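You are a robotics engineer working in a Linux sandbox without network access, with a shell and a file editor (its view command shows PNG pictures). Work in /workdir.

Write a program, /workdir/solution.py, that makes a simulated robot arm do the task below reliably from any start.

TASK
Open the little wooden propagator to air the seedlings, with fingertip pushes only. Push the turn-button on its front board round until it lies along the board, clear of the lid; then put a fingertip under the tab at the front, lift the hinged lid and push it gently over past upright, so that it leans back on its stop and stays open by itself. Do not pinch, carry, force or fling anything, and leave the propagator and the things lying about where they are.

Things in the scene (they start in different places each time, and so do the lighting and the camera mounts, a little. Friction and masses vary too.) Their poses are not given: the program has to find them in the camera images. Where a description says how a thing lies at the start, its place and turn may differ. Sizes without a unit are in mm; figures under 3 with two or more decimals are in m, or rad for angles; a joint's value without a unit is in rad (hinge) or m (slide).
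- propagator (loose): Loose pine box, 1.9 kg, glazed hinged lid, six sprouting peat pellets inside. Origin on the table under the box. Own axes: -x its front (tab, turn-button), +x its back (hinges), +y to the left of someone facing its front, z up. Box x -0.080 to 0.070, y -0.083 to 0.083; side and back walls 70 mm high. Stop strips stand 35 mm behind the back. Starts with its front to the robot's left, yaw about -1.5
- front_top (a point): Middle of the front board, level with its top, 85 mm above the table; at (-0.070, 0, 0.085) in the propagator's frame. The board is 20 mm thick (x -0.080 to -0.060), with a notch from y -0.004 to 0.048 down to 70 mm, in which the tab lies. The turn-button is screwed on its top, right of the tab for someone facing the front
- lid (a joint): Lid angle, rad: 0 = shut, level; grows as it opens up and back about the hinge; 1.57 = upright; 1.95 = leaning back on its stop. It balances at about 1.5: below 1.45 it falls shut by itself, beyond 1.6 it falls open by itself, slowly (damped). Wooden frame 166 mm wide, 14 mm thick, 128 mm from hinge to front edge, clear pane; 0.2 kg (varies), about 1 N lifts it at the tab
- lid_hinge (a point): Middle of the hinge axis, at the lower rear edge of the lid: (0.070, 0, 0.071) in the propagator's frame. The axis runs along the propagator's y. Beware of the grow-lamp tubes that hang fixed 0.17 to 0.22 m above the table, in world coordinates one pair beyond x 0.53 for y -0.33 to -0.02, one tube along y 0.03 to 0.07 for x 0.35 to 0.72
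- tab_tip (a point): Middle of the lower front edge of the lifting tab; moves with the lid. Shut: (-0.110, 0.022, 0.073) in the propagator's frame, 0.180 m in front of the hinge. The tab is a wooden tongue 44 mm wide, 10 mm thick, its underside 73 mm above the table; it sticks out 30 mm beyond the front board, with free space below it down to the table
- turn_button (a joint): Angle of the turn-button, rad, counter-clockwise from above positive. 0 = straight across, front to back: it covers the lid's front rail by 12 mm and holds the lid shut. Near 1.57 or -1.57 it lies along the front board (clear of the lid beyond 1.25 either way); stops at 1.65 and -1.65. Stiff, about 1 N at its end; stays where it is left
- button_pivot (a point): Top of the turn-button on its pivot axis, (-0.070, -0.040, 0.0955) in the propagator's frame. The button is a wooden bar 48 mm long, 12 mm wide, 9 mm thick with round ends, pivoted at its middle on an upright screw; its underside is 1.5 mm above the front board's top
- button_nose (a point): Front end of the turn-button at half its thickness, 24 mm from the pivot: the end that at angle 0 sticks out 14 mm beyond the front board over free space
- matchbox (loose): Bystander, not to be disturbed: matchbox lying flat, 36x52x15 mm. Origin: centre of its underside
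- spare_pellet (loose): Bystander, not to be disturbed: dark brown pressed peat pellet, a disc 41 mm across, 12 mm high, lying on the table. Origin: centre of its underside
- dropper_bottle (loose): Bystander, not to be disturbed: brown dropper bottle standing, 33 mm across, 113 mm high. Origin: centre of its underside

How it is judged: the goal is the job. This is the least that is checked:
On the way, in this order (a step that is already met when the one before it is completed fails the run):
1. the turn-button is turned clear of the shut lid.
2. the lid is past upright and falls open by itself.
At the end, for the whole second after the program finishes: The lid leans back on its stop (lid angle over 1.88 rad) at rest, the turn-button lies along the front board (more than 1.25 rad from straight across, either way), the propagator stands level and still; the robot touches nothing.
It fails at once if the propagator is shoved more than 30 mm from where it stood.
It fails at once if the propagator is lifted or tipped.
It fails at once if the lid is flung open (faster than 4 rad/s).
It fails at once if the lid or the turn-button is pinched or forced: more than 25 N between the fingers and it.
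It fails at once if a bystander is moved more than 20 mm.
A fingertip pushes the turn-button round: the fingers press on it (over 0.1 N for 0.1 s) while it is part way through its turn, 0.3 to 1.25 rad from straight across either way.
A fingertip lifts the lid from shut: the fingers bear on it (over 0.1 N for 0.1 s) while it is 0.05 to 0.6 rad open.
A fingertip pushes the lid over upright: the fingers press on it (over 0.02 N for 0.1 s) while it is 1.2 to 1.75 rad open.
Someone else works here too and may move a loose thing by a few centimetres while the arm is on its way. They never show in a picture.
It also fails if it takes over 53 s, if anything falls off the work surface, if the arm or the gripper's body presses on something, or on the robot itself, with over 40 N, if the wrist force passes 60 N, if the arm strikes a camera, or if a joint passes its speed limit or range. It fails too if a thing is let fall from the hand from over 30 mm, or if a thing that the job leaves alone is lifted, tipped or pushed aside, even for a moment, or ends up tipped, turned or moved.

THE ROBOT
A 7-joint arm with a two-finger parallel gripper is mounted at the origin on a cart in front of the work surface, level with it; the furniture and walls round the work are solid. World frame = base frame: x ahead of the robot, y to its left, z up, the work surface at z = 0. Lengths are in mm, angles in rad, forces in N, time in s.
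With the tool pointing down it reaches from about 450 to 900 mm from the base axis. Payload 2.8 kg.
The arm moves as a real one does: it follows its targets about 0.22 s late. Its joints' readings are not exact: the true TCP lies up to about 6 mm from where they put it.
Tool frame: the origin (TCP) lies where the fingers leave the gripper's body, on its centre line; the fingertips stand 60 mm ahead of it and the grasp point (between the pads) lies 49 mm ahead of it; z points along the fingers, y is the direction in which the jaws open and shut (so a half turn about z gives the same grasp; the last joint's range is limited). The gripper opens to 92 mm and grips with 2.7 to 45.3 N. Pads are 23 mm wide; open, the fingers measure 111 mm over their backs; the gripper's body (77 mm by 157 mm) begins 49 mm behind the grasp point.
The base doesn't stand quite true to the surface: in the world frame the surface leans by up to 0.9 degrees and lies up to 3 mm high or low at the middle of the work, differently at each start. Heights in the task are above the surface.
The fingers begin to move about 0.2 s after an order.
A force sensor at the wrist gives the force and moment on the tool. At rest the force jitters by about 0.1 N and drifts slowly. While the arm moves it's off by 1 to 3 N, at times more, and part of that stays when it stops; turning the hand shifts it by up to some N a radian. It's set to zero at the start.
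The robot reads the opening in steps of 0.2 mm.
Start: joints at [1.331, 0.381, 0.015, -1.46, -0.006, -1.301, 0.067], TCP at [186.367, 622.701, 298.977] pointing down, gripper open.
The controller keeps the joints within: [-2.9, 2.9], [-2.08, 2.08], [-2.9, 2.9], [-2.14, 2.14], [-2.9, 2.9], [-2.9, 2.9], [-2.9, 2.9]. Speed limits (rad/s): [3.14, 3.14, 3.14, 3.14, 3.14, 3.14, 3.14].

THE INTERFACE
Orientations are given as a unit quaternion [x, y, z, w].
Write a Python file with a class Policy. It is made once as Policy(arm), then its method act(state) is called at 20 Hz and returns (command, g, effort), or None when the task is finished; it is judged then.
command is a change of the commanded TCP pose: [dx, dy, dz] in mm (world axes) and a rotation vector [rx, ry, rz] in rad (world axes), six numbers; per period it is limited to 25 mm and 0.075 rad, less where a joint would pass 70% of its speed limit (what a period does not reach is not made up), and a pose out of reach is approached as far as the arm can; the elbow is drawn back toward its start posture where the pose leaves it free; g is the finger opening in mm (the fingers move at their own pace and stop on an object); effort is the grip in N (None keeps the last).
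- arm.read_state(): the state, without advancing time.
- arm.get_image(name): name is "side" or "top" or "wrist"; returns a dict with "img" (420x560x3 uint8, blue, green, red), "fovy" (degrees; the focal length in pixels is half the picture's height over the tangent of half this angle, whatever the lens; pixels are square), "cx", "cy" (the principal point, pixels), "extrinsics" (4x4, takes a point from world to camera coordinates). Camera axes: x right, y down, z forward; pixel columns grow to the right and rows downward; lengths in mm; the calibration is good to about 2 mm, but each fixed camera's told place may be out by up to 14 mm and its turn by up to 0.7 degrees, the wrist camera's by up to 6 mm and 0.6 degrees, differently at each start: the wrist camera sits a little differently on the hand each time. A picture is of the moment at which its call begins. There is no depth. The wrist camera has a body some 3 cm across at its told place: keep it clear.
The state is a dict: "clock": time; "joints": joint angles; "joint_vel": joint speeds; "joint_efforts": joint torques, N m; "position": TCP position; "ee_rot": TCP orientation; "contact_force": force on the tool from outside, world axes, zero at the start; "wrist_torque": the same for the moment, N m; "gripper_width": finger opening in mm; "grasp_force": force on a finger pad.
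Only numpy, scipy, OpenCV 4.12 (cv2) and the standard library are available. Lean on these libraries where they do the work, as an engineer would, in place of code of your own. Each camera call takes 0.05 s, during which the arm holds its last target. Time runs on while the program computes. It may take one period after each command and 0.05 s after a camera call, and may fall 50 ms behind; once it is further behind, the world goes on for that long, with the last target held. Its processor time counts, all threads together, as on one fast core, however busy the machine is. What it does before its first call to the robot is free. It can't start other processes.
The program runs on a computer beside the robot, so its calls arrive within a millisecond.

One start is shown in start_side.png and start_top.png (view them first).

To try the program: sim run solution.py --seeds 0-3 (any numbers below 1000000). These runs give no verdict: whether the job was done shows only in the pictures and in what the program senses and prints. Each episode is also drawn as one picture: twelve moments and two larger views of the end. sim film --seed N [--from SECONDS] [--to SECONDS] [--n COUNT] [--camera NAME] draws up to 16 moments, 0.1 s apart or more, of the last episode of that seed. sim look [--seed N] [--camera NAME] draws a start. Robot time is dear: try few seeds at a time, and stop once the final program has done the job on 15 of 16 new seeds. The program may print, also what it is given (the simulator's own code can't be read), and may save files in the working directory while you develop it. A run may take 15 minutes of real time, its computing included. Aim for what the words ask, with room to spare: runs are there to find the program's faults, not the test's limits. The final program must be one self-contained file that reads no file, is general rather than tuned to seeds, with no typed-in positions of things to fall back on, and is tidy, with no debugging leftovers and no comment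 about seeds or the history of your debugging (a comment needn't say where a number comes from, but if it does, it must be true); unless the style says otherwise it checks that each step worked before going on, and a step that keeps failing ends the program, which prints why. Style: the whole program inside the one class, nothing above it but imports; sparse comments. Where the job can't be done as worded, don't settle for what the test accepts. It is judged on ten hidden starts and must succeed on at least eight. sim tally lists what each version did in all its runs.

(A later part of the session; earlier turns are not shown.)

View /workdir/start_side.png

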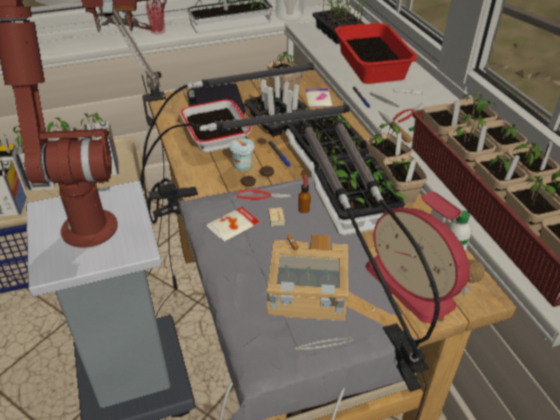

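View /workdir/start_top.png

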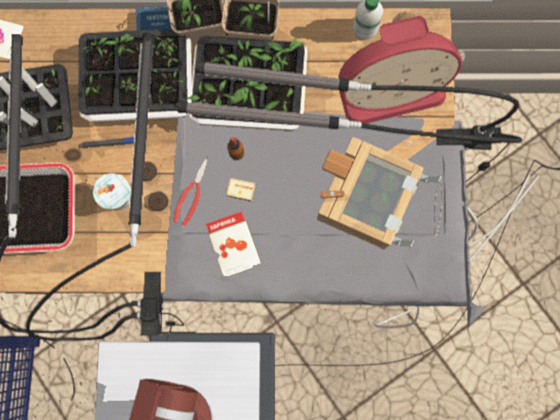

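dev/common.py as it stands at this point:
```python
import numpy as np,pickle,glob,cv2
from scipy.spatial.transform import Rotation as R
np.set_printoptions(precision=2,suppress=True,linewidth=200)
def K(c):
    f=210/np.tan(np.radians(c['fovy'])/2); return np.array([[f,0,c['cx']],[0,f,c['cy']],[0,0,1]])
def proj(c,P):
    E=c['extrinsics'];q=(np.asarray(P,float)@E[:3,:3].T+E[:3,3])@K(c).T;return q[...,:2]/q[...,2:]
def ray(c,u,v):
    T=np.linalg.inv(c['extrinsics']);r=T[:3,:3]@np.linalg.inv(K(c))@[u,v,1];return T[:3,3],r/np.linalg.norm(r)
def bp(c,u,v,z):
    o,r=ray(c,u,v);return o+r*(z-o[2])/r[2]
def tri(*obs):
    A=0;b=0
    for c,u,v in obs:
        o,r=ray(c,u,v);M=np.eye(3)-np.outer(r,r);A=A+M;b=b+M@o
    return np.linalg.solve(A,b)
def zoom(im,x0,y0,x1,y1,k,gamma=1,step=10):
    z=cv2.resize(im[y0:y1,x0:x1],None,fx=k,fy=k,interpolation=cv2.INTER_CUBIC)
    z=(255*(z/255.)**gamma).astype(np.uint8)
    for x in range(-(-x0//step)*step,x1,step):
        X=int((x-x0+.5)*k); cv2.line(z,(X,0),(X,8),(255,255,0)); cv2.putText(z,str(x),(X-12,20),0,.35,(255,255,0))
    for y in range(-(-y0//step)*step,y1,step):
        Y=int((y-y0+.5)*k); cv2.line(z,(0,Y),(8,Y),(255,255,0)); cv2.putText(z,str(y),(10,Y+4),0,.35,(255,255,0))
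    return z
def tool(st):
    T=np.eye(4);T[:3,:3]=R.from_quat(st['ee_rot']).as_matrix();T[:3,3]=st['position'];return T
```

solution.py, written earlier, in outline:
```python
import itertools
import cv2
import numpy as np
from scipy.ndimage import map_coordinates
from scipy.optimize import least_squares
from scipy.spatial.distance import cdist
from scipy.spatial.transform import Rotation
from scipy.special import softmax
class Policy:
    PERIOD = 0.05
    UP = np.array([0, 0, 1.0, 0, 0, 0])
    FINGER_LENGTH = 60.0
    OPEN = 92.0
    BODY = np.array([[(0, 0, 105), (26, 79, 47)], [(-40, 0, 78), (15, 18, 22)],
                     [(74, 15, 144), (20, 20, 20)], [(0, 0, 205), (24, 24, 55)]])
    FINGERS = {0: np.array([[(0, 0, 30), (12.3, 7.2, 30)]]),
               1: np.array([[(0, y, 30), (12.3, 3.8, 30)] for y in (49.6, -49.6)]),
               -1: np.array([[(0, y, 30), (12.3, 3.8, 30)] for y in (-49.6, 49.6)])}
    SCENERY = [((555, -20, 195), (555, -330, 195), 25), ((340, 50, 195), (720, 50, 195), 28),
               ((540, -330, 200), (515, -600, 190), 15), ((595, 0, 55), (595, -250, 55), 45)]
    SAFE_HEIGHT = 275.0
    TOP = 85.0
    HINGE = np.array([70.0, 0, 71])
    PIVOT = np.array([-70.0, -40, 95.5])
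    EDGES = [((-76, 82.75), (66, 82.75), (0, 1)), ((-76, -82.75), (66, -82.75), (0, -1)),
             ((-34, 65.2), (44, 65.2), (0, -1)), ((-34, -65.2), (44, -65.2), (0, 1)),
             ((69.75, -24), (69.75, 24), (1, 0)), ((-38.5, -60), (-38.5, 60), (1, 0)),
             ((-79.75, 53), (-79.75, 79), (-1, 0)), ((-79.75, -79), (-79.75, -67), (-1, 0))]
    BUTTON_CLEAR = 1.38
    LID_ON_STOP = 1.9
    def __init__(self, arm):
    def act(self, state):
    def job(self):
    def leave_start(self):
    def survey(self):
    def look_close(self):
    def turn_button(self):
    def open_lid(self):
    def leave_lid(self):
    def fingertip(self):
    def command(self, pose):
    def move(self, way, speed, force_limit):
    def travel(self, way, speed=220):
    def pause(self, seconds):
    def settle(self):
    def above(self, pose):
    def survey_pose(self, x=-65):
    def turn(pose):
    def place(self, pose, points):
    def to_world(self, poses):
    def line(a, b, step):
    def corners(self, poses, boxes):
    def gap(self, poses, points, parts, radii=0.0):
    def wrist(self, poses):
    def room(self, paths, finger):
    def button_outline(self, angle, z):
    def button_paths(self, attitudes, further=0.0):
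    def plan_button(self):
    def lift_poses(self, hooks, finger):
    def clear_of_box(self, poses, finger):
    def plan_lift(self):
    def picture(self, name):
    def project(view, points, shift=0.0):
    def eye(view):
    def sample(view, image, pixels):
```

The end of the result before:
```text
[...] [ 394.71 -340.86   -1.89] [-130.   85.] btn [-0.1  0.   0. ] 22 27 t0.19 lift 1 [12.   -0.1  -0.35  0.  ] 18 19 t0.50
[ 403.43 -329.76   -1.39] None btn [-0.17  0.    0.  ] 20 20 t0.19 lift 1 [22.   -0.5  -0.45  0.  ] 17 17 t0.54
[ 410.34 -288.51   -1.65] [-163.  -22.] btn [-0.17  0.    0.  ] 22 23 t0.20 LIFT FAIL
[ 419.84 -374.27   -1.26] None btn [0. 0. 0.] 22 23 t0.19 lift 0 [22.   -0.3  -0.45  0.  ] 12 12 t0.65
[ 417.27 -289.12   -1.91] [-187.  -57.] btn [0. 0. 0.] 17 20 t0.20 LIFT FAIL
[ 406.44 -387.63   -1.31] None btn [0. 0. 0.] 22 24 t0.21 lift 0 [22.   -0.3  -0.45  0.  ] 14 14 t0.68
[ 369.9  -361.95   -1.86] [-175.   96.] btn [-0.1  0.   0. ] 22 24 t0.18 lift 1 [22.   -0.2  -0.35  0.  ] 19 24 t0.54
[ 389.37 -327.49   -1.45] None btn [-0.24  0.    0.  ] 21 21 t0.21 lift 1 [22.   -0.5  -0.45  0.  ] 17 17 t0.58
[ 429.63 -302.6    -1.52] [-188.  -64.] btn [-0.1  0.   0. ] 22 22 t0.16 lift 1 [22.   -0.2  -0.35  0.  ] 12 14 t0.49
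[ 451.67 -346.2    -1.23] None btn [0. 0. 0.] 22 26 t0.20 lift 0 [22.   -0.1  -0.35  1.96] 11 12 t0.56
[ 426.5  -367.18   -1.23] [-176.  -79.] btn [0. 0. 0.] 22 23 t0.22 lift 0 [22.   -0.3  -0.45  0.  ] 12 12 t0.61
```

```bash
cd /workdir; mkdir -p dev/looks; for i in 1 2 3 4 5 6; do cp pics/look_$i.png dev/looks/$i.png; done; for i in $(seq 9 28); do cp pics/look_$i.png dev/looks/$((i+1)).png; done
for s in $(seq 30 129); do f=$(sim look --seed $s --camera top | awk '{print $2}'); mv $f dev/looks/$s.png; done
cd dev; cat > t_dist.py <<'E'
from common import *
import sys,time,os;sys.path.insert(0,'..')
from solution import Policy
d=pickle.load(open(glob.glob('data/p0_*')[0],'rb'))
class A:
    def get_image(s,n): return dict(d['top'],img=s.img)
a=A();p=Policy(a);rows=[]
for i in sorted(int(f[:-4]) for f in os.listdir('looks')):
    a.img=cv2.imread(f'looks/{i}.png');v=p.picture('top');b=p.search_box(v,np.array([450.,-200]),400)
    im=a.img.astype(np.float32);B,G,Rr=cv2.split(im)
    dark=((Rr>G*1.25)&(G<75)&(Rr<150)).astype(np.float32)
    sc=cv2.GaussianBlur(dark,(0,0),4)-cv2.GaussianBlur((G<75).astype(np.float32),(0,0),14)
    x,y=np.meshgrid(np.arange(270,540,2.),np.arange(-330,10,2.));P=np.dstack([x,y,x*0+55]);uv=proj(d['top'],P).round().astype(int)
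    s=sc[uv[...,1],uv[...,0]];k=np.unravel_index(s.argmax(),s.shape);bt=P[k];rel=p.turn(b).inv().apply(bt-b[:3])
    rows.append((i,*b[[0,1,5]],*bt[:2],*rel[:2],s.max()))
rows=np.array(rows);np.save('data/dist.npy',rows)
print(rows[:,1:4].min(0),rows[:,1:4].max(0),len(rows));print(rows[rows[:,6]>-225])
E
python3 t_dist.py
```

```text
[ 312.5 -410.    -2.1] [ 440.  -250.    -0.9] 126
[[   1.    402.5  -282.5    -1.62  488.   -160.   -126.56   79.37    0.54]
 [   3.    397.5  -367.5    -1.22  498.    -98.   -218.55  186.99    0.53]
 [   4.    385.   -317.5    -1.3   474.    -76.   -208.89  150.36    0.34]
 [   6.    350.   -355.     -1.34  506.   -124.   -189.19  204.71    0.17]
 [  11.    355.   -337.5    -1.82  434.   -204.   -148.86   43.63    0.56]
 [  14.    392.5  -365.     -1.22  456.   -122.   -206.38  143.14    0.32]
 [  16.    422.5  -340.     -1.3   472.   -120.   -198.74  106.55    0.37]
 [  21.    355.   -375.     -1.62  538.   -322.    -61.94  180.17    0.18]
 [  23.    382.5  -355.     -2.06  458.   -178.   -191.72  -16.53    0.5 ]
 [  24.    430.   -380.     -1.82  402.   -216.   -152.03  -67.58    0.11]
 [  29.    367.5  -302.5    -1.74  464.   -106.   -209.94   62.03    0.39]
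 [  30.    412.5  -387.5    -1.74  374.   -226.   -152.71  -65.15    0.4 ]
 [  31.    432.5  -342.5    -1.34  488.   -108.   -215.59  107.67    0.56]
 [  33.    407.5  -340.     -1.82  442.   -120.   -221.71  -20.82    0.32]
 [  34.    417.5  -257.5    -1.46  518.    -90.   -155.36  118.4     0.11]
 [  36.    412.5  -405.     -1.5   408.   -202.   -202.81    9.87    0.16]
 [  38.    387.5  -352.5    -1.26  480.   -142.   -172.13  152.44    0.16]
 [  39.    365.   -397.5    -1.46  424.   -174.   -215.61   83.35    0.22]
 [  41.    312.5  -377.5    -1.26  482.   -106.   -206.66  244.41    0.12]
 [  43.    420.   -352.5    -1.1   490.   -112.   -182.58  171.47    0.35]
 [  44.    397.5  -357.5    -1.54  392.   -184.   -173.59   -0.16    0.51]
 [  48.    397.5  -330.     -1.46  462.   -114.   -207.54   87.99    0.59]
 [  50.    422.5  -400.     -1.62  370.   -198.   -199.17  -62.37    0.36]
 [  53.    395.   -330.     -1.18  496.   -152.   -126.11  161.19    0.58]
 [  54.    365.   -372.5    -1.26  476.   -104.   -221.69  187.79    0.09]
 [  56.    370.   -355.     -1.02  474.    -98.   -164.56  223.12    0.46]
 [  58.    412.5  -362.5    -1.98  442.   -170.   -188.34  -49.53    0.16]
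 [  62.    385.   -272.5    -1.58  478.   -104.   -169.35   91.45    0.32]
 [  63.    365.   -312.5    -1.62  482.   -106.   -212.    106.7     0.31]
 [  64.    377.5  -277.5    -1.7   470.   -106.   -181.99   69.63    0.33]
 [  65.    337.5  -355.     -1.7   394.   -196.   -164.95   35.54    0.41]
 [  67.    380.   -312.5    -1.78  488.   -118.   -212.69   65.25    0.57]
 [  69.    380.   -300.     -1.38  486.    -94.   -182.16  143.14    0.16]
 [  71.    435.   -347.5    -1.06  536.   -100.   -166.53  209.1     0.05]
 [  73.    412.5  -345.     -0.9   468.    -96.   -160.55  198.26    0.58]
 [  75.    432.5  -325.     -1.62  468.   -108.   -218.48   24.78    0.57]
 [  78.    365.   -285.     -1.26  488.    -86.   -151.85  177.96    0.41]
 [  79.    377.5  -250.     -1.78  448.    -68.   -192.67   31.16    0.21]
 [  80.    372.5  -305.     -1.3   444.   -112.   -166.84  120.52    0.35]
 [  86.    400.   -332.5    -1.54  480.   -120.   -209.94   86.51    0.19]
 [  90.    407.5  -305.     -1.5   496.   -108.   -190.25  102.21    0.04]
 [  92.    380.   -302.5    -1.54  502.   -100.   -198.65  128.18    0.47]
 [  94.    397.5  -392.5    -1.46  372.   -198.   -196.13   -3.84    0.26]
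 [  95.    395.   -275.     -1.74  506.    -94.   -197.11   78.93    0.36]
 [  97.    342.5  -322.5    -1.14  488.    -88.   -152.31  230.13    0.34]
 [  99.    407.5  -302.5    -1.5   494.    -86.   -209.84  101.6     0.4 ]
 [ 101.    355.   -337.5    -1.5   454.   -192.   -138.13  109.04    0.5 ]
 [ 102.    382.5  -337.5    -1.54  472.   -120.   -214.64   96.15    0.41]
 [ 106.    400.   -312.5    -1.22  466.    -82.   -193.78  141.19    0.3 ]
 [ 115.    347.5  -347.5    -1.3   460.   -104.   -204.53  173.54    0.38]
 [ 116.    347.5  -310.     -1.02  482.   -106.   -103.44  221.38    0.16]
 [ 120.    425.   -325.     -1.46  466.   -102.   -217.1    65.41    0.41]
 [ 121.    332.5  -325.     -1.9   434.   -200.   -151.1    55.64    0.2 ]
 [ 123.    392.5  -350.     -1.86  434.   -164.   -190.11  -13.27    0.51]
 [ 126.    437.5  -302.5    -1.5   484.   -102.   -196.71   60.57    0.47]
 [ 128.    380.   -350.     -1.26  490.   -118.   -187.25  175.68    0.3 ]]
```

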